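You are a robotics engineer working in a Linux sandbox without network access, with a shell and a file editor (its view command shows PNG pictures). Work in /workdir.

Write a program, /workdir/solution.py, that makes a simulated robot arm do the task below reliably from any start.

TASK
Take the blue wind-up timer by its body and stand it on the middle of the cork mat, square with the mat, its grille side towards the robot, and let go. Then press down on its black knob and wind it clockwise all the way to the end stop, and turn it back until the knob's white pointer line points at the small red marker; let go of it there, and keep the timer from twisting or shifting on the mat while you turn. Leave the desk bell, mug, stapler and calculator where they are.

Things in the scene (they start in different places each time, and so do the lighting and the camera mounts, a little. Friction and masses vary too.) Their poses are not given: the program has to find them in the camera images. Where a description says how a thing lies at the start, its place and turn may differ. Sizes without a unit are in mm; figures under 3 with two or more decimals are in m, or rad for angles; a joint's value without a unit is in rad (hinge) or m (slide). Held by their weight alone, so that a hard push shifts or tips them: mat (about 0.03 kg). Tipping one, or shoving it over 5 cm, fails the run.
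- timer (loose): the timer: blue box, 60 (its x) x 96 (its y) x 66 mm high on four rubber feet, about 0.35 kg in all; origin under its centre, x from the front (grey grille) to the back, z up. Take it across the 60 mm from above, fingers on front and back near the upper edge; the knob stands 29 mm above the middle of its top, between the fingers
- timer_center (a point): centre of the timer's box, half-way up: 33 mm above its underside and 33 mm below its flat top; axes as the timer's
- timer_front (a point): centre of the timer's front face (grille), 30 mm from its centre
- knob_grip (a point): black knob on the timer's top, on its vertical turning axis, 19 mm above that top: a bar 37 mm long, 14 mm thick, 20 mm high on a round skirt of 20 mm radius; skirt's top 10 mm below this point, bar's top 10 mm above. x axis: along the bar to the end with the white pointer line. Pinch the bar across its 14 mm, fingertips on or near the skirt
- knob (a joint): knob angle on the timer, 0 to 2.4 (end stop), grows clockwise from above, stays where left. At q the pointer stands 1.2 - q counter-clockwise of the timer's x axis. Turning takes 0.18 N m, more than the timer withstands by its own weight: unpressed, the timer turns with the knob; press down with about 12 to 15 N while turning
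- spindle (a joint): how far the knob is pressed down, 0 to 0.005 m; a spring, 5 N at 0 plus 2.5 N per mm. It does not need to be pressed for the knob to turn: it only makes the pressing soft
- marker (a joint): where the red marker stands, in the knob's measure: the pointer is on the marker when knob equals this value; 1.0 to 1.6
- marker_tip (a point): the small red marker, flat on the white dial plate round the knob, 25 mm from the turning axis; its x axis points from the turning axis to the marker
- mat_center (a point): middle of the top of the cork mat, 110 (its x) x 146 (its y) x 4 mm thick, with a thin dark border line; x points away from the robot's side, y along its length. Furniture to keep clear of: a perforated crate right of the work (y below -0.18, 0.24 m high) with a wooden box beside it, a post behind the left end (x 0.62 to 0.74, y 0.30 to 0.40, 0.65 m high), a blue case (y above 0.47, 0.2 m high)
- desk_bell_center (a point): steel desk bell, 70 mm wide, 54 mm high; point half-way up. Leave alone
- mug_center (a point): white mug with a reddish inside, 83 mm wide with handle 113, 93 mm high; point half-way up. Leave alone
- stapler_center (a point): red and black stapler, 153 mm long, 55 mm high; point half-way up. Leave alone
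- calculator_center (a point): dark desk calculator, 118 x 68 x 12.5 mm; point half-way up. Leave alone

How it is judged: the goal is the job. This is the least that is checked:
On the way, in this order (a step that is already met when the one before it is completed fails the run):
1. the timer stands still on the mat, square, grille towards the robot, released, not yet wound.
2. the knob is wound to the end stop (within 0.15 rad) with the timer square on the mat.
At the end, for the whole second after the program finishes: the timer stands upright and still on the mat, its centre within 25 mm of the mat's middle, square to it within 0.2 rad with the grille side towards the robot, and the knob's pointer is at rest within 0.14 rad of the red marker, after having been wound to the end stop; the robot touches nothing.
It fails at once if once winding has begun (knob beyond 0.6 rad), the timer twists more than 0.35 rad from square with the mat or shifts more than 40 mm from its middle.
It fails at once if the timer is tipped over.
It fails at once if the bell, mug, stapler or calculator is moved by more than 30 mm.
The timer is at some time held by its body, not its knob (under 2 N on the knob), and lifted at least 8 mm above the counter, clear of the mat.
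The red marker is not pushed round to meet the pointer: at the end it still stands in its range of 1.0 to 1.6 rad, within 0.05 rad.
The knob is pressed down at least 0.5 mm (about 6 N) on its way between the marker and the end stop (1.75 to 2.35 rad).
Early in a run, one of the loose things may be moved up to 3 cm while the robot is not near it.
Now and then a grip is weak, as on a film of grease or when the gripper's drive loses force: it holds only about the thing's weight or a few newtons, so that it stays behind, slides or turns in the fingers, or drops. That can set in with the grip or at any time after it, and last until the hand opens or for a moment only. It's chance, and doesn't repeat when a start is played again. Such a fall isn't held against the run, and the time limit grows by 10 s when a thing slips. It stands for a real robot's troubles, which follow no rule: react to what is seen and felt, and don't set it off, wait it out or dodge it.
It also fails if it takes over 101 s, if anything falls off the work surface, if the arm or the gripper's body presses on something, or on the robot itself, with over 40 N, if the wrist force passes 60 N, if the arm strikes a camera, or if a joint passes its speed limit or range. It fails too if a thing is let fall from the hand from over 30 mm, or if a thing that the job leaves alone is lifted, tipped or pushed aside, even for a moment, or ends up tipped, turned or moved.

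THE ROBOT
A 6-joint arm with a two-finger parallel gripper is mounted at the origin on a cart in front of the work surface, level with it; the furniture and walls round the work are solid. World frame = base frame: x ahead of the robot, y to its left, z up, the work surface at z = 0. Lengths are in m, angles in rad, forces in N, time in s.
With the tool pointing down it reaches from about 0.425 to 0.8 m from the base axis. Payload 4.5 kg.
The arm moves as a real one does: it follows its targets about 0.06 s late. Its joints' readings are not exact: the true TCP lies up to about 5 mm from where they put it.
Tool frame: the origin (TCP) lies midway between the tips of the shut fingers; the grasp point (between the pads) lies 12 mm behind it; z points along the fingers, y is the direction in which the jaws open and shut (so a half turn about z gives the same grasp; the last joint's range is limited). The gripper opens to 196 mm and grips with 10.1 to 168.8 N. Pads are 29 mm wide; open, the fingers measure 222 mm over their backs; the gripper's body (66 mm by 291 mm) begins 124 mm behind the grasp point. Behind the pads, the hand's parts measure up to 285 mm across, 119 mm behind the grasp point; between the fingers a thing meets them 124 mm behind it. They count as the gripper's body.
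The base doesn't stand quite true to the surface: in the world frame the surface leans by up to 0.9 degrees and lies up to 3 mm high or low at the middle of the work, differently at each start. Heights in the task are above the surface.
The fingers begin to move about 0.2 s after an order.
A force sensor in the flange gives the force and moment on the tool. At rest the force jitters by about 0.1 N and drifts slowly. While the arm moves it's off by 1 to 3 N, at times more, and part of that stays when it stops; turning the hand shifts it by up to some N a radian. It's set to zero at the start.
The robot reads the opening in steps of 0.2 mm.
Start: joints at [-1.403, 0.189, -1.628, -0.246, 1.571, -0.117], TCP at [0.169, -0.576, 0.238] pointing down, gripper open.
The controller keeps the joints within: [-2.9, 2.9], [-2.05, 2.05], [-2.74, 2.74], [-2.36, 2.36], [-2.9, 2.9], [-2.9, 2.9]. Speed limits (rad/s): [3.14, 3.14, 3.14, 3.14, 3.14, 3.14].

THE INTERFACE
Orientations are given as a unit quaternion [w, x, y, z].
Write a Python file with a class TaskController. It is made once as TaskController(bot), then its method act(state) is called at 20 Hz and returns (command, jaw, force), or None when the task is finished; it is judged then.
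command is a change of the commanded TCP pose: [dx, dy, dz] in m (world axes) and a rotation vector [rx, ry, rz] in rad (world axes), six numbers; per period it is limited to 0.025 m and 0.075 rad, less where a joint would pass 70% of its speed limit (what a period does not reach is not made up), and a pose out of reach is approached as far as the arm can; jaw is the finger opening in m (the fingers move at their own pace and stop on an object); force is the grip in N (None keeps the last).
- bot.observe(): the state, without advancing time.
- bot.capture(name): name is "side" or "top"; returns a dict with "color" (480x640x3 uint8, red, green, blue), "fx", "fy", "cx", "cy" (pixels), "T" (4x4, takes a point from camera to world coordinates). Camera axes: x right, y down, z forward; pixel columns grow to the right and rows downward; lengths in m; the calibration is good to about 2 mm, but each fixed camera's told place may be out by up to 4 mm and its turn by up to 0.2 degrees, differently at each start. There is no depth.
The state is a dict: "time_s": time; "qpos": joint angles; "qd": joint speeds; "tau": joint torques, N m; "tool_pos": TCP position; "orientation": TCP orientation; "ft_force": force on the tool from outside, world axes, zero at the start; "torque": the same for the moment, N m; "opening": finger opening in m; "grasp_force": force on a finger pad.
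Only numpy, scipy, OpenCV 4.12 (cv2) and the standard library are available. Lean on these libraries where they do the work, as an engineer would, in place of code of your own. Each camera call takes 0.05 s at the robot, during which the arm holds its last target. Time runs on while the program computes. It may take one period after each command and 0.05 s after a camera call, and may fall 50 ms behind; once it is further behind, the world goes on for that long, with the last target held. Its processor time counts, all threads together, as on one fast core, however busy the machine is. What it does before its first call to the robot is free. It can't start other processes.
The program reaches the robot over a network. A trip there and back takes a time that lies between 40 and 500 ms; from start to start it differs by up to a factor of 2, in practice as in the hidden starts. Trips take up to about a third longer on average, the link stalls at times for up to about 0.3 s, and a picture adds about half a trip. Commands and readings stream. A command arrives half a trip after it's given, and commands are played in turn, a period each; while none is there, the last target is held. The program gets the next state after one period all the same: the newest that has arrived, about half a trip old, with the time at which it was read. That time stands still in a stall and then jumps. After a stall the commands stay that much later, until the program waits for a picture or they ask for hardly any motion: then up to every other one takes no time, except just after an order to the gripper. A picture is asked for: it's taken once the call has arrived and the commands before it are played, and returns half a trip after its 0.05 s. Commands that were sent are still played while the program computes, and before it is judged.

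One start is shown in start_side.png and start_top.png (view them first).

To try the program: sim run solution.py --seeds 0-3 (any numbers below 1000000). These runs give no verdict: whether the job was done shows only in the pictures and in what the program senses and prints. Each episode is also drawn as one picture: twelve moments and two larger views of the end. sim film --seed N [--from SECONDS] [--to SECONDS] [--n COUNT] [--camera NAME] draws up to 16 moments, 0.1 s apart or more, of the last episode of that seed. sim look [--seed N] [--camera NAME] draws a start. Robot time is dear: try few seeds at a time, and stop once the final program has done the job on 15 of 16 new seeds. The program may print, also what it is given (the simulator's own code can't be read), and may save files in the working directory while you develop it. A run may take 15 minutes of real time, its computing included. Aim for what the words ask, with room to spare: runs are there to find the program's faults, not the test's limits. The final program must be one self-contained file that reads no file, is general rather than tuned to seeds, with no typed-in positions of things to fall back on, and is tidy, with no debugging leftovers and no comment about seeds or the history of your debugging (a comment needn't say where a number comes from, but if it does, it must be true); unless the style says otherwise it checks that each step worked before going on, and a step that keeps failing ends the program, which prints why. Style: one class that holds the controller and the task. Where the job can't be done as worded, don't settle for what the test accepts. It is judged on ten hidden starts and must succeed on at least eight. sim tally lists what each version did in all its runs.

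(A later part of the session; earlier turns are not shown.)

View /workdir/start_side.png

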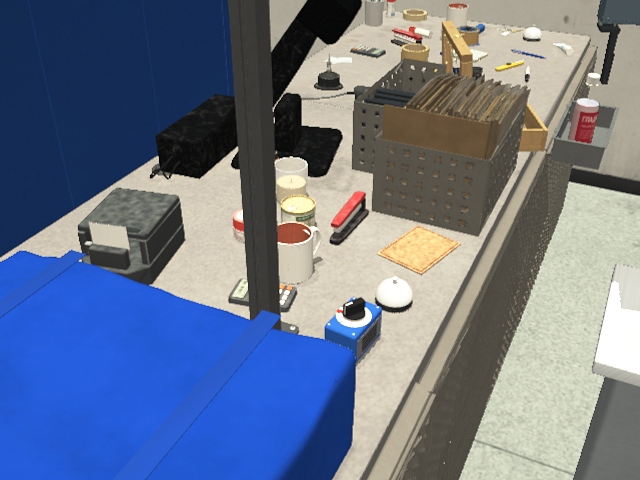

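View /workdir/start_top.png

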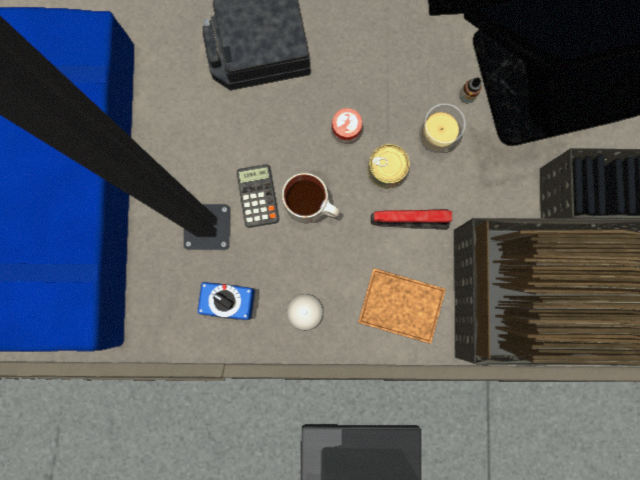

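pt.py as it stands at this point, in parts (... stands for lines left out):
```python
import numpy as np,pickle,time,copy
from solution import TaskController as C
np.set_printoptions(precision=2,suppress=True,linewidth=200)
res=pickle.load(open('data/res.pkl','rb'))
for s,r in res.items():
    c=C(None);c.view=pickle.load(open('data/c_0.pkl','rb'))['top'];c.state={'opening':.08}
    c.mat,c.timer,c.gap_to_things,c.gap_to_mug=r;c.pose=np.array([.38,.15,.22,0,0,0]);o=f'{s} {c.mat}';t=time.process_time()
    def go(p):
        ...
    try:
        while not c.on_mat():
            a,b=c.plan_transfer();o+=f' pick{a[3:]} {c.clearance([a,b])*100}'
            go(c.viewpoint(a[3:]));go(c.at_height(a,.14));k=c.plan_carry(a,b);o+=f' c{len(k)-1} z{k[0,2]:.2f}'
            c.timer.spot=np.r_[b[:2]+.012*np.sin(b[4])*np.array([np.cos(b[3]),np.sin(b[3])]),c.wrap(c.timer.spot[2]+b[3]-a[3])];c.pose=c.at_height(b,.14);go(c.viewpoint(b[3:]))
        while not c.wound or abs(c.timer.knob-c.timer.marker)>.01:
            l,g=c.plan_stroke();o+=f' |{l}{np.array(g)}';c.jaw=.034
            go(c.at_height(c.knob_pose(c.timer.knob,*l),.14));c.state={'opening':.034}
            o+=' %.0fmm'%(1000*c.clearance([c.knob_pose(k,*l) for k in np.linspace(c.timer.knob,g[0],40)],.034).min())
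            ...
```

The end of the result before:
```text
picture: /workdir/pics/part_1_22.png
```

View /workdir/pics/part_1_22.png

```bash
cd /workdir; cat > h.py <<'E'
import pickle,sys,cv2,numpy as np
from solution import TaskController as C
L,V=pickle.load(open(f'data/run_{sys.argv[1]}.pkl','rb'));c=C(None);out=[]
for i in map(int,sys.argv[2:]):
    c.state,v=V[i];v=dict(v,color=v['color'].astype('f4'));o=c.find_hand(v);print(o)
    G=np.stack(np.mgrid[.045:-.045:-.00025,-.16:.16:.00025],-1)
    P=np.insert(G,2,-c.BODY_BACK,axis=2)@c.measured_rotation().as_matrix().T+c.state['tool_pos']+o
    I=np.stack([c.sample(v,v['color'][...,k],P) for k in(2,1,0)],-1).astype('u1')
    a,b=(c.PLATE_HALF*4000).round().astype(int);cv2.rectangle(I,(640-b,180-a),(640+b,180+a),(0,0,255));out.append(I)
cv2.imwrite('z.png',np.vstack(out))
E
python3 h.py 22 8 9 11
```

View /workdir/z.png

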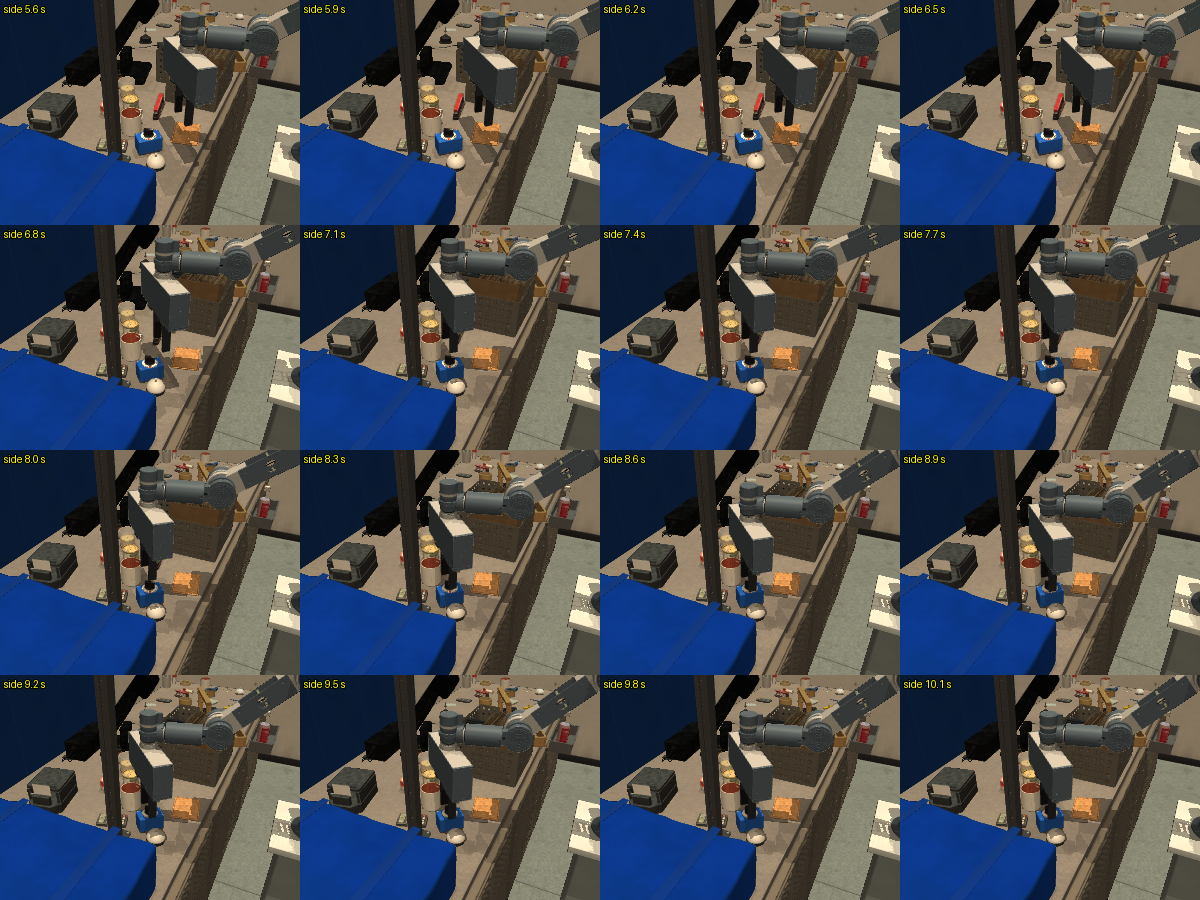

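```text
[-0.00264331 -0.00298743  0.        ]
[-0.00137177 -0.00162122  0.        ]
[-0.00126086  0.00012866  0.        ]
```

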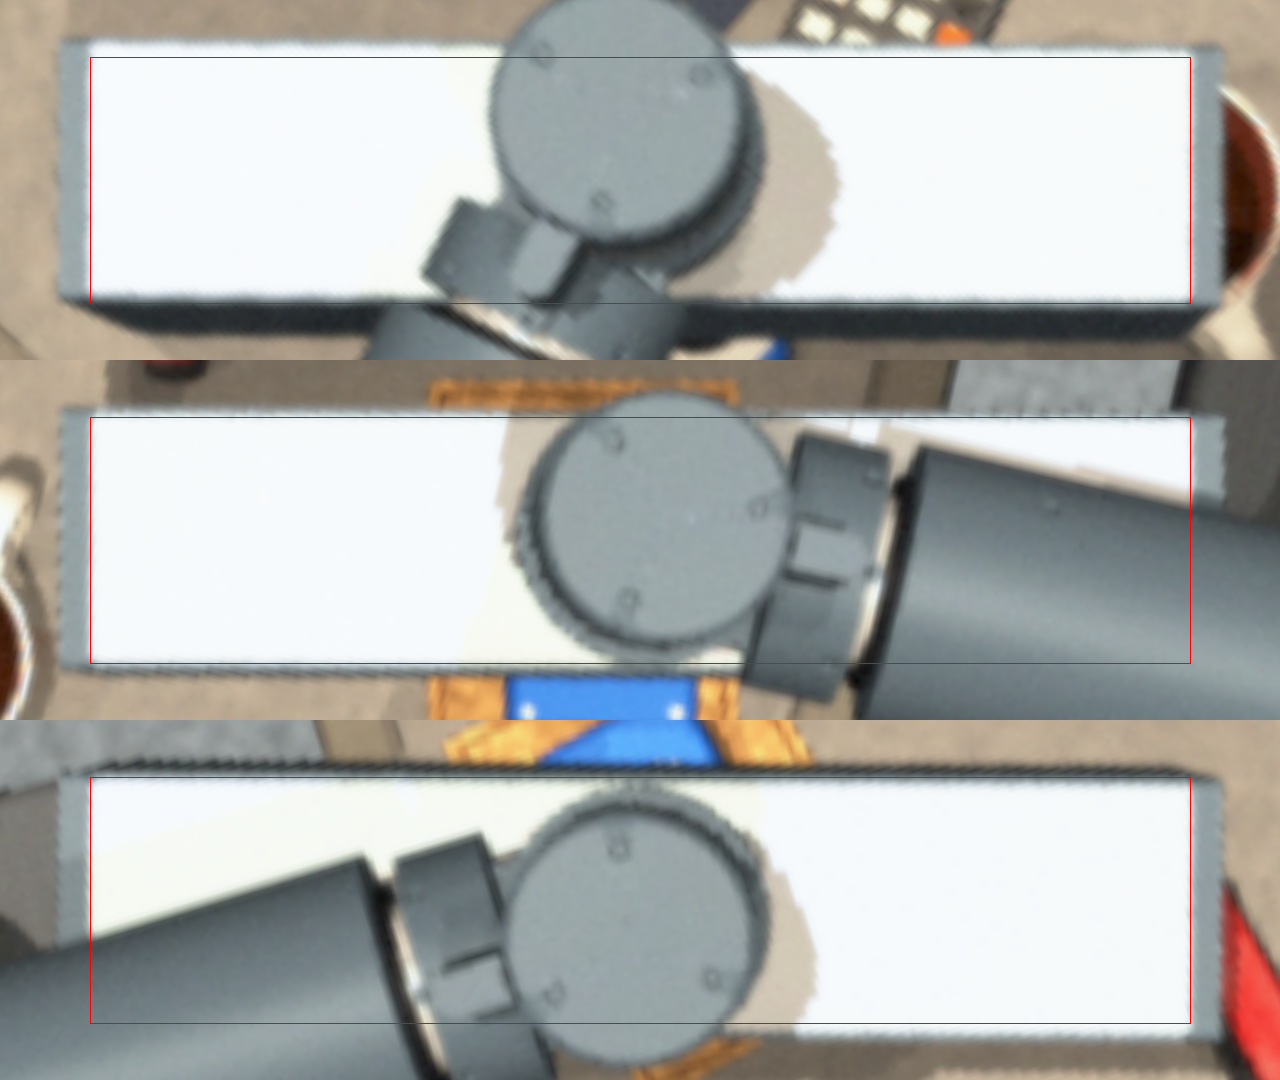

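```bash
cd /workdir; cat > ed.py <<'E'
import re
s=open('solution.py').read()
def rep(a,b):
    global s
    assert s.count(a)==1,(s.count(a),a)
    s=s.replace(a,b)
def meth(name,new):
    global s
    m=re.search(r'    def %s\(.*?(?=\n    (def |@|# ---)|\Z)'%name,s,re.S); assert m,name
    s=s[:m.start()]+new.strip('\n')+'\n'+s[m.end():] if new else s[:m.start()]+s[m.end()+1:]
def save(): open('solution.py','w').write(s)
E
cat > e1.py <<'E'
import ed
from ed import *
rep('''    BODY_OPENING, KNOB_OPENING = 0.080, 0.034
''','''    LOOKOUT = np.array([0.38, 0.15, 0.22, 0, 0, 0])  # hand pose that hides none of the work
    FINGER_ROOM, KNOB_OPENING = 0.0065, 0.032
''')
rep("PRESS = 13.5","PRESS = 14.5")
rep('''self.jaw, self.grip = self.BODY_OPENING, self.BODY_GRIP
        self.timer = self.mat = None
''','''self.jaw, self.grip = self.KNOB_OPENING, self.BODY_GRIP
        self.timer = self.mat = None
        self.views = {}              # the pictures in which the timer was last measured
''')
rep("        self.hand_points = self.model_hand()","        self.body_points = self.model_body()")
rep('''        yield from self.move([0.38, 0.15, 0.22, 0, 0, 0])''','''        yield from self.move(self.LOOKOUT)''')
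rep("yield from self.inspect(self.pose[3:])","yield from self.inspect()")
rep('''            view = self.capture()
            self.mat = self.find_mat(view)''','''            view = self.look()
            self.mat = self.find_mat(view)''')
meth('inspect','''
    def inspect(self):
        """Step aside just far enough to see the timer, and measure it and the mat afresh."""
        yield from self.travel(self.viewpoint())
        yield from self.settle()
        view = self.look()
        self.update_mat(view)
        self.timer = self.find_timer(view)
        if self.timer is None or not self.in_sight(self.pose[None])[0]:
            yield from self.travel(self.LOOKOUT)
            yield from self.settle()
            self.survey()
        self.wound |= self.on_mat() and self.timer.knob > self.KNOB_STOP - 0.04
        error = self.timer.spot - self.mat
        self.say(f"timer {1000 * np.linalg.norm(error[:2]):.1f} mm and {self.wrap(error[2]):+.3f} rad "
                 f"from the mat's middle, knob {self.timer.knob:.2f}, marker {self.timer.marker:.2f}")
''')
meth('transfer','''
    def transfer(self):
        """Take the timer by its body and stand it on the mat."""
        grasp = self.plan_grasp()
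        self.jaw = self.open_for(grasp.half, grasp.pick[5])
        view = yield from self.aim_above(grasp.pick, grasp.pick[2] + 0.07)
        self.update_mat(view)
        if self.timer_moved(view) or self.timer_moved(self.capture("side")):
            self.say("the timer has been moved")
        else:
            if (yield from self.take(grasp)):
                yield from self.carry(grasp)
                yield from self.set_down(grasp)
            yield from self.set_jaw(self.open_for(grasp.half, self.pose[5]), self.BODY_GRIP)
            self.timer.spot[:2] = self.pose[:2]
            self.timer.spot[2] += self.pose[3] - grasp.pick[3]
        yield from self.move(self.at_height(self.pose, max(self.pose[2], self.TRAVEL_HEIGHT)))
''')
meth('take','''
    def take(self, grasp):
        """Straddle the timer's body and grip it."""
        yield from self.move(self.at_height(grasp.pick, grasp.pick[2] + 0.045), speed=0.12)
        if (yield from self.lower(grasp.pick[2], limit=6.0, lead=0.008)):
            self.say("a finger met something beside the timer")
            return False
        for force in (self.LIGHT_GRIP, self.BODY_GRIP):
            yield from self.set_jaw(2 * grasp.half[1] - 0.012, force)
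        if not self.holding_firmly(grasp):
            self.say("the grip on the timer is not sound")
        return self.holding_firmly(grasp)
''')
meth('holding','''
    def holding(self, grasp):
        return self.state["opening"] > 2 * grasp.half[1] - 0.008

    def holding_firmly(self, grasp):
        return (abs(self.state["opening"] - 2 * grasp.half[1]) < 0.008
                and self.state["grasp_force"] > 0.7 * self.BODY_GRIP)
''')
meth('carry','''
    def carry(self, grasp):
        """Bring the timer over the mat; if the grip weakens, only as far as the first free place."""
        def proceed():
            if self.holding_firmly(grasp) or not self.holding(grasp):
                return self.holding(grasp)
            below = self.landing(grasp)[None]
            return (self.look_up(self.gap_to_things, self.footprints(below, grasp.half)).min() < 0.04
                    and np.linalg.norm(self.pose[:2] - grasp.pick[:2]) > 0.005
                    or self.clearance(below, self.open_for(grasp.half))[0] < self.LEAST_GAP)

        for pose in grasp.way:
            if not (yield from self.move(pose, speed=0.25, proceed=proceed)):
                self.say("the timer is slipping")
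                return
        yield from self.aim(self.pose.copy())

    def landing(self, grasp):
        """The pose straight below the hand at which the held timer would stand."""
        return self.at_height(self.pose, self.body_pose(self.pose, grasp.half, *self.pose[3:])[2])
''')
meth('set_down','''
    def set_down(self, grasp):
        """Lower the timer until the surface takes its weight."""
        height = self.landing(grasp)[2]
        above = self.at_height(self.pose, min(self.pose[2], height + 0.022))
        if not (yield from self.move(above, speed=0.2, proceed=lambda: self.holding(grasp))):
            self.say("the timer has left the fingers")
        elif not (yield from self.lower(height - 0.012, limit=4.5)):
            self.say("the timer was not felt to touch down")
''')
meth('stroke','''
    def stroke(self):
        """Pinch the knob, press it and turn it as far as one grasp allows."""
        lean, goals = self.plan_stroke()
        start = self.knob_pose(self.timer.knob, *lean)
        self.jaw = self.KNOB_OPENING
        yield from self.aim_above(start, start[2] + 0.032)
        if (yield from self.press_knob(start)):
            for goal in goals:
                if not (yield from self.turn_knob(goal, lean)):
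                    break
        yield from self.move(self.at_height(self.pose, self.pose[2] + 0.004))
        yield from self.set_jaw(self.KNOB_OPENING, self.KNOB_GRIP)
        yield from self.move(self.at_height(self.pose, self.TRAVEL_HEIGHT), speed=0.15)
''')
rep('''        yield from self.move(self.at_height(start, start[2] + 0.028), speed=0.12)
''','')
rep("min(lack, 8.0) / 2500","min(lack, 8.0) / self.GIVE")
rep("    PRESS = 14.5\n","    PRESS = 14.5\n    GIVE = 1900.0  # stiffness of the spindle's spring and the arm in series, N/m\n")
meth('turn_knob','''
    def turn_knob(self, goal, lean):
        """Turn the pressed knob to the goal; the last bit before the end stop goes by feel."""
        def pinched():
            return abs(self.state["opening"] - width) < 0.003

        def pose_at(knob):
            return self.at_height(self.knob_pose(knob, *lean), self.pose[2])

        def knob_now():
            return self.timer.spot[2] + self.KNOB_ZERO - self.pose[3]

        width = self.state["opening"]
        arc = [pose_at(knob) for knob in np.linspace(knob_now(), min(goal, self.KNOB_STOP - 0.04), 20)]
        turned = yield from self.follow(arc, turn_rate=1.0, proceed=pinched)
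        running = yield from self.weigh("torque")
        if not (turned and pinched()):
            self.say("the knob slipped in the fingers")
            return False
        if goal < self.KNOB_STOP:
            return True
        rise = 0.0
        while rise < 0.05:
            if knob_now() > self.KNOB_STOP + 0.08 or not pinched():
                self.say("the end stop was not felt")
                return False
            yield self.step_to(pose_at(knob_now() + 0.0025))
            rise = (rise + self.state["torque"][2] - running) / 2
        self.say(f"end stop felt at {knob_now():.2f}")
        self.wound = True
        return True
''')
meth('weigh','''
    def weigh(self, reading="ft_force"):
        """Mean vertical force on the tool at rest, or its moment about the vertical."""
        yield from self.settle()
        values = []
        for _ in range(4):
            yield np.zeros(6)
            values.append(self.state[reading][2])
        return np.mean(values)
''')
meth('aim_above','''
    def aim_above(self, goal, height):
        yield from self.travel(self.at_height(goal, self.TRAVEL_HEIGHT))
        yield from self.move(self.at_height(goal, height))
        return (yield from self.aim())
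''')
meth('aim','''
    def aim(self):
        """Measure where the hand really is and move it to where it should be; returns the picture."""
        goal = self.pose.copy()
        yield from self.settle()
        view = self.capture("top")
        offset = self.find_hand(view)
        if offset is not None:
            self.offset = offset
        self.pose[:2] -= self.lag()[:2]
        yield from self.move(goal)
        return view
''')
rep("self.aim(self.pose.copy())","self.aim()")
meth('model_hand','''
    def model_body(self):
        """Points on the edges of the gripper's body, in the tool frame."""
        rim, corners = self.outline(self.BODY_HALF, 0.015), self.CORNERS * self.BODY_HALF
        layers = zip([rim] + [corners] * 7 + [rim], np.linspace(self.BODY_FRONT, self.BODY_BACK, 9))
        return np.array([(x, y, -back) for points, back in layers for x, y in points])
''')
rep("    SCREWS = np.array(list(product((-0.023, 0.023), (-0.041, 0.041))))","    SCREWS = CORNERS * [0.023, 0.041]")
rep("    TRIES = 4\n","    TRIES = 4\n    CORNERS = np.array([(-1, -1), (-1, 1), (1, -1), (1, 1)])\n")
meth('hand_shape','''
    def hand_shape(self, poses, opening):
        """World points on the edges of the gripper's body and then of its fingers, one row per pose."""
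        corners = self.CORNERS * [self.PAD_HALF, opening / 2 + self.FINGER_THICKNESS]
        fingers = [(x, y, -back) for x, y in corners for back in np.linspace(0, self.BODY_FRONT, 6)]
        points = np.vstack([self.body_points, fingers])
        return points @ self.rotation(poses).as_matrix().swapaxes(1, 2) + poses[:, None, :3]
''')
rep("poses, opening=BODY_OPENING)","poses, opening)")
rep('''    def in_sight(self, poses, spot, view, spare=0.0):
        """For each pose, whether the robot leaves the camera a view of a timer at the spot."""''','''    def in_sight(self, poses, spare=0.0):
        """For each pose, whether the robot leaves the top camera a view of the timer."""''')
rep('''        eye = view["T"][:3, 3]
''','''        eye, spot = self.views["top"]["T"][:3, 3], self.timer.spot
''')
rep("def footprints(self, poses):","def footprints(self, poses, half):")
rep("self.outline(self.TIMER_HALF[::-1], 0.02)","self.outline(half, 0.02)")
meth('body_pose','''
    def open_for(self, half, roll=0.0):
        """Opening that passes over the timer's body, given its half sizes along the hand's x and y."""
        return 2 * (half[1] + self.FINGER_ROOM) + 0.07 * abs(roll)

    def body_pose(self, centre, half, yaw, pitch, roll):
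        """Grasp of the timer's body; a rolled hand rocks the timer on to two feet as it grips."""
        tcp = [-0.012 * np.sin(pitch), -0.03 * np.sin(roll)]
        height = self.TIMER_TOP - 0.013 - 0.012 * np.cos(pitch) + half[1] * np.sin(abs(roll)) / 2
        return np.r_[self.put(tcp, [*centre[:2], yaw]), height + self.floor_under(centre), yaw, pitch, roll]
''')
meth('best_grasp','''
    def plan_grasp(self):
        """The best single grasp that takes the timer to the mat, and its way there.

        The fingers go on front and back; on the two ends only where the furniture demands it.
        """
        def options(spot, side, half, rolls):
            yaw = self.wrap(spot[2] + side)
            poses = np.array([self.body_pose(spot, half, y, pitch, roll) for pitch in self.PITCHES
                              for y in (yaw, yaw - np.copysign(2 * np.pi, yaw)) for roll in rolls])
            costs = self.grasp_cost(poses[:, 4], poses[:, 5], self.clearance(poses, self.open_for(half)))
            return poses.reshape(len(self.PITCHES), -1, 6), costs.reshape(len(self.PITCHES), -1)

        grasps = []
        for side, on_ends in ((np.pi / 2, False), (-np.pi / 2, False), (0, True), (np.pi, True)):
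            half = self.TIMER_HALF[::-1] if on_ends else self.TIMER_HALF
            picks, pick_costs = options(self.timer.spot, side, half, self.ROLLS)
            places, place_costs = options(self.mat, side, half, [0.0])
            turn = (np.abs(picks[:, :, None, 3] - places[:, None, :, 3])
                    + 0.7 * np.abs(places[:, None, :, 3] - self.KNOB_ZERO))
            costs = pick_costs[:, :, None] + place_costs[:, None, :] + 0.1 * turn + 2.5 * on_ends
            pitch, i, j = np.unravel_index(costs.argmin(), costs.shape)
            grasps.append(SimpleNamespace(cost=costs.min(), half=half,
                                          pick=picks[pitch, i], place=places[pitch, j]))
        grasp = min(grasps, key=lambda g: g.cost)
        if not np.isfinite(grasp.cost):
            raise RuntimeError("the furniture leaves the hand no room to bring the timer to the mat")
        grasp.way = self.plan_carry(grasp)
        return grasp
''')
meth('plan_transfer','')
meth('plan_carry','''
    def plan_carry(self, grasp):
        """Poses that take the timer to the mat above bell and stapler, and above the mug if near it."""
        level = grasp.pick[2]
        way = self.route(self.at_height(grasp.pick, level + 0.08), self.at_height(grasp.place, level + 0.08),
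                         2 * grasp.half[1], grasp.half)
        poses = np.linspace(way[:-1], way[1:], 25).reshape(-1, 6)
        if self.look_up(self.gap_to_mug, self.footprints(poses, grasp.half)).min() < 0.035:
            way[:, 2] = level + 0.12
        return way
''')
rep("def route(self, start, goal, loaded=False):","def route(self, start, goal, opening, load=None):")
rep("With the timer in hand, passing","With a load (its half sizes), passing")
rep('''        turns = {tuple(pose[3:] * keep) for pose in (start, goal) for keep in ([1, 1, 1], [1, 0, 0])}
        places = [start[:2], goal[:2], *product((0.46, 0.53, 0.6, 0.67), (0.05, 0.13, 0.21, 0.3))]
''','''        loaded = load is not None
        turns = {tuple(pose[3:] * keep) for pose in (start, goal) for keep in ([1, 1, 1], [1, loaded, 0])}
        places = [start[:2], goal[:2], (0.475, start[1]), (0.475, goal[1]),
                  *product((0.465, 0.53, 0.62), (0.06, 0.14, 0.22, 0.3))]
''')
rep('''        opening = max(self.jaw, self.state["opening"])
        ends = np.minimum(self.clearance(nodes, opening), self.GOOD_GAP)
        cramped = ends < self.GOOD_GAP
''','''        cramped = self.clearance(nodes, opening) < self.GOOD_GAP
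''')
rep("prints = self.footprints(poses)","prints = self.footprints(poses, load)")
rep("self.route(self.pose, goal)[1:]",'self.route(self.pose, goal, max(self.jaw, self.state["opening"]))[1:]')
meth('viewpoint','''
    def viewpoint(self):
        """The handiest pose that doesn't hide the timer."""
        turns = self.pose[3:], self.pose[3:] * [1, 0, 0], np.zeros(3)
        around = product(np.arange(0.05, 0.21, 0.025), np.arange(12) * np.pi / 6, turns)
        poses = np.array([(*self.put([distance, 0], [*self.pose[:2], bearing]), self.TRAVEL_HEIGHT, *turn)
                          for distance, bearing, turn in around])
        usable = (self.in_sight(poses, spare=0.012) & (self.clearance(poses, self.jaw) > self.GOOD_GAP)
                  & (poses[:, 0] > self.LOOKOUT[0]))
        poses = np.vstack([poses[usable], self.LOOKOUT])
        costs = (np.linalg.norm((poses - self.pose) * [1, 1, 1, 0.25, 0.25, 0.25], axis=1)
                 + 0.5 * np.abs(poses[:, 1] - self.LOOKOUT[1]))
        return poses[costs.argmin()]
''')
meth('capture','''
    def capture(self, name):
        view = self.bot.capture(name)
        self.state = self.bot.observe()
        return dict(view, color=np.float32(view["color"]), name=name,
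                    pose=self.pose.copy(), opening=self.state["opening"])

    def look(self):
        """Take and keep a picture with each camera; returns the top one."""
        self.views = {name: self.capture(name) for name in ("side", "top")}
        return self.views["top"]

    @staticmethod
    def project(view, points):
        """Pixel columns and rows of world points."""
        local = (points - view["T"][:3, 3]) @ view["T"][:3, :3]
        return local[..., :2] / local[..., 2:] * [view["fx"], view["fy"]] + [view["cx"], view["cy"]]
''')
rep("    @staticmethod\n    def sample(view,","    def sample(self, view,")
rep('''        x, y, depth = np.moveaxis((points - view["T"][:3, 3]) @ view["T"][:3, :3], -1, 0)
        pixels = [view["fy"] * y / depth + view["cy"], view["fx"] * x / depth + view["cx"]]
''','''        pixels = np.moveaxis(self.project(view, points), -1, 0)[::-1]
''')
rep('''    def find_timer(self, view):''','''    def update_mat(self, view):
        mat = self.find_mat(view)
        if mat is not None:
            self.mat = mat

    @staticmethod
    def blueness(view):
        """1 on the timer's blue, lit or shaded, and 0 on anything grey or warm."""
        red, _, blue = cv2.split(view["color"])
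        return np.clip(((blue - red) / (blue + red + 20) - 0.1) / 0.15, 0, 1)

    def robot_mask(self, view):
        """Generous mask of the pixels that hand and wrist cover."""
        mask = np.zeros(view["color"].shape[:2], np.uint8)
        pose = view["pose"][None]
        hand = np.int32(self.project(view, self.hand_shape(pose, view["opening"])[0]))
        for part in np.split(hand, [len(self.body_points)]):
            cv2.fillConvexPoly(mask, cv2.convexHull(part), 1)
        cv2.polylines(mask, np.int32(self.project(view, self.arm_shape(pose)[1])), False, 1, 60)
        return cv2.dilate(mask, np.ones((11, 11))) > 0

    def timer_moved(self, view):
        """Whether the timer's blue has shifted since it was measured, where the robot hides neither."""
        before = self.views[view["name"]]
        changed = np.abs(self.blueness(view) - self.blueness(before)) > 0.75
        changed &= ~(self.robot_mask(view) | self.robot_mask(before))
        centre = self.project(view, np.r_[self.timer.spot[:2], self.TIMER_TOP / 2])
        return np.sum(np.linalg.norm(np.argwhere(changed) - centre[::-1], axis=1) < 55) > 15

    def find_timer(self, view):''')
rep("        body = np.float32((blue > 1.4 * red + 10) & (blue > 1.1 * green))\n","        body = self.blueness(view)\n")
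meth('find_hand','''
    def find_hand(self, view):
        """How far the gripper's white plate is seen from where the arm reports it, or None."""
        def rim(grow):
            points = self.outline(self.PLATE_HALF, 0.003, grow, 0.95)
            points = np.insert(points[np.abs(points[:, 1]) > 0.07], 2, -self.BODY_BACK, axis=1)
            return self.measured_rotation().apply(points) + self.state["tool_pos"]

        def edges(band, shift):
            inside, outside = self.sample(view, white, band + [*shift, 0])
            return np.maximum(inside - outside, 0)

        grey = np.minimum(view["color"][..., 0], view["color"][..., 2])
        level = np.percentile(self.sample(view, grey, rim(-0.012)), 80)
        white = np.clip((grey / level - 0.68) / 0.24, 0, 1)
        wide, narrow = (np.array([rim(-reach), rim(reach)]) for reach in (0.002, 0.0008))
        shifts = product(np.arange(-0.014, 0.0141, 0.002), repeat=2)
        shift = np.array(max(shifts, key=lambda s: edges(wide, s).mean()))
        shift = self.climb(lambda s: edges(narrow, s).mean() + edges(wide, s).mean(), shift, [0.001, 0.001])
        return np.r_[shift, 0] if np.mean(edges(wide, shift) > 0.5) > 0.25 else None
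''')
rep('''            self.gap_to_mug = np.linalg.norm(self.MAP - centre, axis=-1) - 0.072
''','''            distance = np.linalg.norm(self.MAP - centre, axis=-1)
            self.gap_to_things = np.minimum(self.gap_to_things, distance - self.MUG_RADIUS)
            self.gap_to_mug = distance - self.MUG_HANDLE_REACH
''')
rep("    MAT_TOP = 0.004\n","    MAT_TOP = 0.004\n    MUG_RADIUS, MUG_HANDLE_REACH = 0.042, 0.072\n")
save()
E
python3 e1.py
python3 - <<'E'
t=open('/workdir/tail.txt').read()
t=t.replace("def capture(s,frames=1):\n        v=super().capture(frames);","def capture(s,n):\n        v=super().capture(n)\n        if n=='side': return v\n       ")
open('/workdir/tail.txt','w').write(t)
E
cat > pt.py <<'E'
import numpy as np,pickle,time,copy,sys
from multiprocessing import Pool
from solution import TaskController as C
np.set_printoptions(precision=2,suppress=True,linewidth=200)
res=pickle.load(open('data/res.pkl','rb'));V=pickle.load(open('data/c_0.pkl','rb'))
def one(s):
    r=copy.deepcopy(res[s%80]);g=np.random.default_rng(s)
    c=C(None);c.views=V
    c.mat,c.timer,c.gap_to_things,c.gap_to_mug=r;c.pose=c.LOOKOUT.copy();t=time.process_time()
    if s>=80: c.timer.spot+=g.uniform(-1,1,3)*[.02,.02,3.14];c.mat[2]=g.uniform(-.35,.35)
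    o=[f'{s} {c.mat}{c.timer.spot}']
    def go(p):
        n=len(c.route(c.pose,p,c.jaw))-1;c.pose=p;o.append(f'r{n}')
    try:
        G=c.plan_grasp();a,b=G.pick,G.place;c.jaw=c.open_for(G.half,a[5]);o.append(f'pick{a[3:]} {"ENDS"*int(G.half[1]>.04)} {c.clearance([a,b],c.open_for(G.half))*100}')
        go(c.at_height(a,.14));k=G.way;o.append(f'c{len(k)-1}');c.jaw=c.open_for(G.half)
        c.timer.spot=c.mat.copy();c.pose=c.at_height(b,.14);go(c.viewpoint())
        while not c.wound or abs(c.timer.knob-c.timer.marker)>.01:
            l,g=c.plan_stroke();o.append(f'|{l}{np.array(g)}');c.jaw=.034
            go(c.at_height(c.knob_pose(c.timer.knob,*l),.14))
            o.append('%.0fmm'%(1000*c.clearance([c.knob_pose(k,*l) for k in np.linspace(c.timer.knob,g[0],40)],.034).min()))
            c.wound|=max(g)>=2.4;c.timer.knob=min(g[-1],2.4);c.pose=c.at_height(c.knob_pose(c.timer.knob,*l),.14);go(c.viewpoint())
    except RuntimeError as e:o.append(' FAIL '+str(e))
    return ' '.join(o)+' %.1fs'%(time.process_time()-t)
for l in Pool(4).map(one,range(400)):print(l)
E
OMP_NUM_THREADS=1 python3 pt.py > pt.txt; grep -c ENDS pt.txt; grep FAIL pt.txt; head -80 pt.txt | grep ENDS; python3 h.py 22 8 9 11
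```

```text
370
10 [0.61 0.35 0.24][ 0.51 -0.05  0.46]  FAIL the furniture leaves the hand no room to bring the timer to the mat 0.1s
47 [0.6  0.38 0.24][0.54 0.12 2.8 ]  FAIL the furniture leaves the hand no room to bring the timer to the mat 0.1s
90 [ 0.61  0.35 -0.06][ 0.5  -0.04  0.57]  FAIL the furniture leaves the hand no room to bring the timer to the mat 0.1s
108 [ 0.59  0.36 -0.1 ][0.54 0.05 0.47]  FAIL the furniture leaves the hand no room to bring the timer to the mat 0.1s
159 [ 0.5   0.01 -0.15][ 0.59  0.4  -0.88]  FAIL the furniture leaves the hand no room to bring the timer to the mat 0.1s
170 [0.61 0.35 0.33][ 0.52 -0.03  2.71]  FAIL the furniture leaves the hand no room to bring the timer to the mat 0.1s
177 [0.56 0.35 0.03][0.55 0.04 1.14]  FAIL the hand has no way round the furniture 0.1s
188 [0.59 0.36 0.08][0.51 0.05 4.99]  FAIL the furniture leaves the hand no room to bring the timer to the mat 0.1s
191 [ 0.56 -0.02 -0.07][0.61 0.31 0.51]  FAIL the furniture leaves the hand no room to bring the timer to the mat 0.1s
207 [0.6  0.38 0.05][0.53 0.12 5.21]  FAIL the furniture leaves the hand no room to bring the timer to the mat 0.1s
235 [ 0.57  0.28 -0.28][ 0.5  -0.06 -5.71]  FAIL the furniture leaves the hand no room to bring the timer to the mat 0.1s
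250 [ 0.61  0.35 -0.19][ 0.5  -0.04 -2.21]  FAIL the furniture leaves the hand no room to bring the timer to the mat 0.1s
268 [0.59 0.36 0.06][0.55 0.04 5.47]  FAIL the furniture leaves the hand no room to bring the timer to the mat 0.1s
271 [ 0.56 -0.02 -0.18][0.6  0.32 3.66]  FAIL the furniture leaves the hand no room to bring the timer to the mat 0.1s
287 [0.6  0.38 0.15][ 0.55  0.13 -0.3 ]  FAIL the furniture leaves the hand no room to bring the timer to the mat 0.1s
330 [ 0.61  0.35 -0.16][ 0.53 -0.03  2.49]  FAIL the furniture leaves the hand no room to bring the timer to the mat 0.1s
348 [0.59 0.36 0.09][0.52 0.05 2.25]  FAIL the furniture leaves the hand no room to bring the timer to the mat 0.1s
367 [0.6  0.38 0.04][0.53 0.14 4.34]  FAIL the furniture leaves the hand no room to bring the timer to the mat 0.1s
385 [0.59 0.01 0.26][0.47 0.37 0.85]  FAIL the hand has no way round the furniture 0.2s
1 [ 0.54  0.03 -0.06][ 0.55  0.4  -2.25] pick[-0.67  0.15  0.22] ENDS [ 2.05 13.1 ] r1 c3 r1 |[ 0.   -0.08][2.4  1.33] r1 23mm r1 1.0s
2 [ 0.52  0.31 -0.31][0.56 0.07 0.56] pick[2.13 0.   0.  ] ENDS [9.71 2.76] r1 c2 r1 |[0.   0.22][2.4  1.29] r1 23mm r1 0.4s
3 [ 0.55  0.06 -0.24][0.61 0.23 0.74] pick[ 2.31 -0.3   0.  ] ENDS [2.52 7.03] r1 c1 r1 |[0. 0.][2.4  1.28] r1 50mm r1 0.4s
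4 [ 0.54  0.34 -0.23][ 0.59 -0.05  2.1 ] pick[-2.62 -0.3   0.36] ENDS [2.16 2.51] r1 c2 r1 |[-0.52  0.15][2.4  1.29] r1 16mm r1 0.7s
5 [ 0.56  0.03 -0.32][ 0.51  0.3  -0.26] pick[1.31 0.   0.  ] ENDS [3.94 7.79] r1 c2 r1 |[ 0.   -0.08][2.4  1.13] r1 24mm r1 0.4s
6 [ 0.66  0.27 -0.12][ 0.52  0.09 -0.26] pick[1.31 0.   0.  ] ENDS [14.66  2.03] r1 c1 r1 |[-0.6  0. ][1.36] r1 21mm r1 |[0.52 0.  ][2.4  1.36] r1 18mm r1 |[-0.6  0. ][1.06] r2 21mm r1 0.7s
7 [0.5  0.1  0.23][ 0.62  0.2  -1.6 ] pick[-0.03 -0.15  0.  ] ENDS [ 1.92 14.94] r1 c1 r1 |[0. 0.][2.4  1.27] r1 85mm r1 0.4s
8 [ 0.67  0.21 -0.09][0.52 0.09 2.75] pick[-1.96  0.    0.  ] ENDS [13.36  8.7 ] r1 c3 r1 |[0.   0.29][2.4  1.23] r1 20mm r1 0.7s
9 [0.59 0.06 0.29][ 0.54  0.39 -1.49] pick[0.08 0.   0.22] ENDS [ 1.57 11.39] r1 c2 r1 |[0. 0.][2.4  1.43] r1 45mm r1 0.6s
11 [ 0.53  0.27 -0.26][0.5  0.1  0.86] pick[2.44 0.   0.  ] ENDS [10.01  5.41] r1 c1 r1 |[0.   0.22][2.4  1.15] r1 17mm r1 0.5s
12 [ 0.53  0.13 -0.27][ 0.58  0.34 -0.37] pick[ 1.2  -0.3  -0.15] ENDS [ 1.48 13.  ] r1 c1 r1 |[0. 0.][2.4  1.38] r1 89mm r1 0.5s
13 [ 0.56  0.03 -0.35][ 0.51  0.32 -0.28] pick[1.29 0.   0.  ] ENDS [2.32 7.74] r1 c2 r1 |[0. 0.][2.4  1.01] r1 16mm r1 0.6s
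14 [0.64 0.05 0.15][ 0.51  0.37 -1.57] pick[0.   0.   0.22] ENDS [ 2.65 12.57] r1 c2 r1 |[0. 0.][2.4  1.09] r1 38mm r1 0.7s
15 [ 0.5   0.28 -0.11][ 0.49 -0.01 -2.67] pick[-1.1  0.   0. ] ENDS [4.47 3.65] r1 c1 r1 |[-0.15  0.  ][2.4  1.23] r1 19mm r1 0.3s
16 [0.57 0.04 0.24][0.51 0.18 0.91] pick[2.48 0.   0.  ] ENDS [6.76 9.71] r1 c1 r1 |[0. 0.][2.4  1.47] r1 23mm r1 0.3s
17 [0.56 0.35 0.08][0.55 0.05 0.55] pick[2.12 0.52 0.  ] ENDS [9.72 1.43] r1 c2 r1 |[-0.3   0.08][2.4  1.25] r3 20mm r1 0.9s
18 [0.5  0.07 0.05][0.52 0.34 1.76] pick[0.19 0.   0.08] ENDS [ 2.32 16.09] r1 c2 r1 |[0. 0.][2.4  1.22] r1 57mm r1 0.6s
19 [0.62 0.12 0.02][ 0.53  0.35 -0.77] pick[ 0.8  -0.15  0.  ] ENDS [ 3.03 18.49] r1 c1 r1 |[0. 0.][2.4  1.27] r1 68mm r1 0.4s
20 [0.55 0.05 0.34][0.55 0.33 1.36] pick[2.93 0.   0.  ] ENDS [1.77 9.55] r2 c3 r1 |[0. 0.][2.4  1.28] r1 34mm r1 0.6s
21 [ 0.56  0.26 -0.27][0.62 0.06 2.73] pick[-1.98  0.    0.  ] ENDS [11.57  6.56] r1 c2 r1 |[0.   0.29][2.4  1.46] r1 17mm r1 0.4s
22 [0.5  0.07 0.23][0.6  0.23 2.32] pick[0.74 0.   0.  ] ENDS [ 7.91 14.47] r1 c1 r1 |[0. 0.][2.4 1.5] r1 59mm r1 0.5s
23 [ 0.54  0.25 -0.2 ][0.66 0.05 1.84] pick[0.27 0.   0.  ] ENDS [2.45 7.14] r1 c1 r1 |[0.   0.22][2.4  1.51] r1 24mm r1 0.5s
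24 [ 0.6  -0.   -0.29][0.56 0.26 2.31] pick[-2.4  0.   0. ] ENDS [8.22 6.62] r1 c2 r1 |[ 0.   -0.22][2.4  1.44] r1 16mm r1 0.4s
25 [0.51 0.19 0.2 ][0.57 0.01 1.6 ] pick[ 0.03  0.   -0.15] ENDS [2.65 8.53] r1 c1 r1 |[0. 0.][2.4  1.37] r1 56mm r1 0.5s
26 [ 0.62  0.26 -0.24][0.58 0.08 1.75] pick[0.18 0.   0.  ] ENDS [5.69 4.43] r1 c1 r1 |[-0.52  0.  ][1.38] r2 24mm r1 |[0.68 0.  ][2.4  1.44] r1 21mm r1 0.7s
27 [ 0.52  0.02 -0.21][0.48 0.32 2.96] pick[-1.75  0.    0.  ] ENDS [2.99 8.42] r1 c1 r1 |[ 0.   -0.08][2.4  1.07] r1 16mm r1 0.4s
29 [ 0.51  0.28 -0.09][ 0.51  0.01 -0.28] pick[1.29 0.   0.  ] ENDS [6.18 2.96] r1 c1 r1 |[-0.15  0.08][2.4  1.37] r1 19mm r1 1.0s
30 [ 0.52  0.3  -0.28][ 0.55  0.04 -1.09] pick[0.49 0.   0.  ] ENDS [2.68 3.77] r1 c2 r1 |[0.   0.22][2.4  1.53] r1 19mm r2 0.6s
31 [ 0.56 -0.02 -0.23][0.59 0.3  3.02] pick[-1.69  0.15  0.  ] ENDS [2.24 6.14] r2 c2 r1 |[ 0.   -0.36][2.4  1.34] r1 22mm r1 0.9s
32 [0.55 0.02 0.12][0.57 0.21 2.28] pick[0.71 0.   0.  ] ENDS [11.19  9.6 ] r1 c1 r1 |[ 0.   -0.15][2.4 1.1] r1 25mm r1 0.5s
33 [ 0.62 -0.    0.02][0.56 0.33 2.56] pick[-2.15  0.    0.  ] ENDS [2.09 8.99] r2 c3 r1 |[ 0.   -0.22][2.4  1.13] r1 16mm r1 0.8s
34 [0.53 0.31 0.28][0.5  0.03 0.18] pick[1.75 0.6  0.  ] ENDS [11.69  1.41] r1 c2 r1 |[-0.3  0. ][2.4 1. ] r2 25mm r1 0.4s
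35 [0.55 0.02 0.28][ 0.5   0.19 -2.33] pick[-0.76  0.    0.  ] ENDS [6.51 7.3 ] r1 c1 r1 |[ 0.   -0.15][2.4  1.57] r1 24mm r1 0.3s
36 [0.52 0.23 0.26][ 0.61  0.1  -0.97] pick[0.6 0.  0. ] ENDS [9.19 3.23] r1 c1 r1 |[0. 0.][2.4  1.24] r1 20mm r1 0.3s
37 [ 0.51  0.03 -0.31][ 0.49  0.18 -1.42] pick[0.15 0.   0.  ] ENDS [14.93  8.47] r1 c1 r1 |[0. 0.][2.4  1.19] r1 19mm r1 0.3s
38 [ 0.56  0.28 -0.01][ 0.54 -0.01  0.15] pick[ 1.72 -0.15  0.  ] ENDS [4.68 3.53] r1 c1 r1 |[-0.15  0.36][2.4  1.32] r1 16mm r1 0.6s
39 [ 0.61  0.08 -0.19][0.51 0.39 2.96] pick[-1.75  0.    0.08] ENDS [ 1.83 15.57] r1 c3 r1 |[0. 0.][2.4  1.48] r1 64mm r1 0.5s
40 [ 0.64  0.   -0.12][ 0.57  0.39 -1.11] pick[ 0.46 -0.15  0.22] ENDS [2.04 7.72] r1 c3 r1 |[ 0.   -0.22][2.4  1.22] r1 22mm r1 0.6s
41 [0.49 0.38 0.07][ 0.64  0.14 -2.07] pick[-0.49  0.15  0.  ] ENDS [5.42 1.69] r1 c3 r1 |[-0.15  0.  ][2.4  1.49] r1 16mm r1 0.5s
42 [0.51 0.32 0.19][0.56 0.   0.23] pick[1.8  0.52 0.  ] ENDS [9.7 1.4] r1 c3 r1 |[-0.15  0.  ][2.4  1.29] r2 24mm r1 0.5s
43 [ 0.55  0.28 -0.16][0.53 0.02 1.97] pick[ 0.4   0.15 -0.08] ENDS [2.45 5.69] r1 c3 r1 |[0.   0.36][2.4  1.07] r1 24mm r1 0.8s
44 [ 0.52  0.22 -0.12][ 0.58 -0.02 -0.79] pick[ 0.78  0.3  -0.08] ENDS [2.1 2. ] r1 c2 r1 |[0. 0.][2.4  1.59] r1 27mm r1 0.4s
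45 [0.5  0.2  0.06][ 0.59  0.01 -3.01] pick[-1.44  0.    0.  ] ENDS [8.86 8.89] r1 c1 r1 |[0. 0.][2.4  1.23] r1 53mm r1 0.4s
46 [0.56 0.29 0.19][ 0.57 -0.02  0.14] pick[ 1.71 -0.3   0.29] ENDS [1.85 2.54] r1 c3 r1 |[-0.6  0. ][2.4  1.31] r1 23mm r1 0.5s
48 [0.57 0.26 0.02][0.62 0.11 2.77] pick[-1.95  0.    0.  ] ENDS [16.56  3.37] r1 c2 r1 |[0.   0.36][2.4  1.54] r1 16mm r1 0.5s
50 [0.49 0.38 0.03][0.58 0.08 1.8 ] pick[0.23 0.   0.  ] ENDS [5.64 2.35] r1 c3 r1 |[0. 0.][2.4  1.27] r1 20mm r1 0.6s
51 [0.62 0.11 0.16][0.56 0.32 1.93] pick[0.36 0.   0.  ] ENDS [ 2.41 17.33] r1 c2 r1 |[0. 0.][2.4  1.07] r2 76mm r1 0.4s
52 [ 0.51  0.05 -0.34][ 0.49  0.27 -0.78] pick[0.79 0.   0.  ] ENDS [10.    9.96] r1 c2 r1 |[0. 0.][2.4  1.45] r1 38mm r1 0.5s
53 [0.53 0.02 0.13][0.57 0.2  2.35] pick[0.78 0.   0.  ] ENDS [11.84  9.58] r1 c1 r1 |[ 0.   -0.15][2.4  1.31] r1 23mm r1 0.5s
54 [ 0.6   0.05 -0.26][ 0.54  0.22 -2.85] pick[-1.28  0.    0.  ] ENDS [ 3.94 11.96] r1 c1 r1 |[0. 0.][2.4  1.57] r1 38mm r1 0.4s
55 [0.56 0.02 0.31][0.54 0.33 1.47] pick[ 3.04 -0.15  0.  ] ENDS [1.69 4.79] r2 c3 r1 |[ 0.   -0.15][2.4  1.36] r1 23mm r1 0.4s
56 [ 0.5   0.29 -0.1 ][ 0.53 -0.02 -3.03] pick[-1.46  0.    0.  ] ENDS [6.35 2.53] r1 c2 r1 |[-0.15  0.  ][2.4  1.24] r1 19mm r1 0.8s
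57 [0.56 0.32 0.15][ 0.62  0.12 -0.05] pick[ 1.52 -0.42  0.  ] ENDS [11.39  1.69] r1 c1 r1 |[-0.42  0.08][2.4  1.13] r1 22mm r1 0.4s
58 [ 0.53  0.   -0.25][0.51 0.38 2.72] pick[-1.99  0.3   0.  ] ENDS [2.17 9.72] r1 c2 r1 |[ 0.   -0.22][2.4 1.1] r1 20mm r1 0.4s
59 [ 0.55 -0.    0.33][ 0.6   0.22 -2.07] pick[-0.5   0.    0.22] ENDS [2.22 4.61] r1 c2 r1 |[ 0.   -0.29][2.4  1.03] r1 26mm r1 0.4s
60 [0.52 0.07 0.34][ 0.49  0.34 -1.96] pick[-0.39  0.3   0.  ] ENDS [ 1.8 11.7] r1 c2 r1 |[0. 0.][2.4 1.6] r1 58mm r1 0.6s
61 [0.56 0.02 0.31][0.46 0.38 3.04] pick[-1.68  0.    0.  ] ENDS [5.04 7.31] r1 c2 r1 |[ 0.   -0.08][2.4 1.3] r1 18mm r1 0.3s
62 [0.59 0.01 0.26][ 0.56  0.3  -0.3 ] pick[1.28 0.   0.  ] ENDS [2.26 7.14] r1 c2 r1 |[ 0.   -0.15][2.4  1.36] r1 20mm r1 0.6s
63 [ 0.54  0.04 -0.15][0.52 0.29 0.  ] pick[ 1.57 -0.15  0.  ] ENDS [3.   9.29] r1 c2 r1 |[0. 0.][2.4  1.59] r1 27mm r1 0.3s
64 [0.51 0.05 0.08][ 0.64  0.17 -0.62] pick[0.95 0.   0.  ] ENDS [10.4  13.53] r1 c1 r1 |[0. 0.][2.4  1.28] r1 35mm r1 0.3s
65 [ 0.59  0.01 -0.32][0.48 0.37 2.91] pick[-1.81  0.    0.  ] ENDS [2.59 7.24] r1 c4 r1 |[ 0.   -0.15][2.4  1.48] r1 19mm r1 0.7s
66 [ 0.6  -0.02 -0.04][ 0.52  0.27 -0.15] pick[1.42 0.   0.  ] ENDS [5.06 6.98] r1 c2 r1 |[ 0.   -0.36][2.4  1.39] r1 24mm r1 0.4s
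67 [ 0.6   0.08 -0.11][0.57 0.32 2.85] pick[-1.87  0.15  0.  ] ENDS [ 2.87 16.86] r2 c2 r1 |[0. 0.][2.4  1.48] r1 66mm r1 0.4s
68 [0.56 0.31 0.01][0.54 0.03 0.15] pick[ 1.72 -0.3   0.  ] ENDS [5.49 2.77] r1 c2 r1 |[-0.6   0.15][2.4  1.13] r1 22mm r1 0.4s
69 [ 0.53  0.27 -0.04][ 0.54 -0.03 -0.64] pick[ 0.93  0.   -0.22] ENDS [1.81 3.92] r1 c1 r1 |[0.   0.22][2.4  1.28] r1 20mm r1 0.8s
70 [ 0.61  0.22 -0.14][ 0.53  0.01 -2.63] pick[-1.05  0.    0.  ] ENDS [3.89 7.82] r1 c1 r1 |[0.   0.36][2.4  1.55] r1 22mm r1 0.3s
71 [ 0.61  0.21 -0.21][ 0.52  0.03 -2.04] pick[-0.47 -0.15  0.  ] ENDS [ 2.15 11.52] r1 c1 r1 |[0.   0.29][2.4  1.19] r1 24mm r1 0.3s
72 [ 0.56 -0.03 -0.32][ 0.55  0.29 -0.46] pick[1.11 0.   0.  ] ENDS [5.3  2.49] r1 c2 r1 |[ 0.   -0.36][2.4  1.29] r1 18mm r1 0.6s
73 [ 0.61  0.01 -0.23][0.56 0.39 0.94] pick[ 2.51 -0.15 -0.22] ENDS [1.69 7.32] r2 c3 r1 |[ 0.   -0.15][2.4  1.05] r1 22mm r1 0.5s
74 [0.56 0.01 0.17][0.54 0.3  0.2 ] pick[ 1.77  0.15 -0.22] ENDS [1.6 9.7] r1 c2 r1 |[ 0.   -0.22][2.4  1.12] r1 25mm r1 0.5s
75 [0.57 0.28 0.31][ 0.5  -0.04 -2.99] pick[-1.42 -0.42  0.  ] ENDS [5.61 2.61] r1 c3 r1 |[-0.6  0. ][2.4 1.6] r1 25mm r1 0.9s
77 [ 0.52  0.01 -0.29][0.51 0.3  2.67] pick[-2.04  0.    0.  ] ENDS [6.12 6.48] r1 c3 r1 |[ 0.   -0.15][2.4  1.05] r1 17mm r1 0.7s
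78 [ 0.54  0.04 -0.13][0.6  0.22 0.84] pick[ 2.41 -0.42  0.  ] ENDS [2.75 3.55] r1 c1 r1 |[0. 0.][2.4  1.54] r1 27mm r1 0.5s
79 [ 0.5   0.01 -0.09][ 0.58  0.39 -0.01] pick[ 1.56  0.3  -0.08] ENDS [ 1.54 11.68] r2 c3 r1 |[ 0.   -0.15][2.4  1.59] r1 19mm r1 0.9s
[-0.00123117 -0.00152885  0.        ]
[-0.00134308 -0.00166785  0.        ]
[-0.00171082 -0.00156     0.        ]
```

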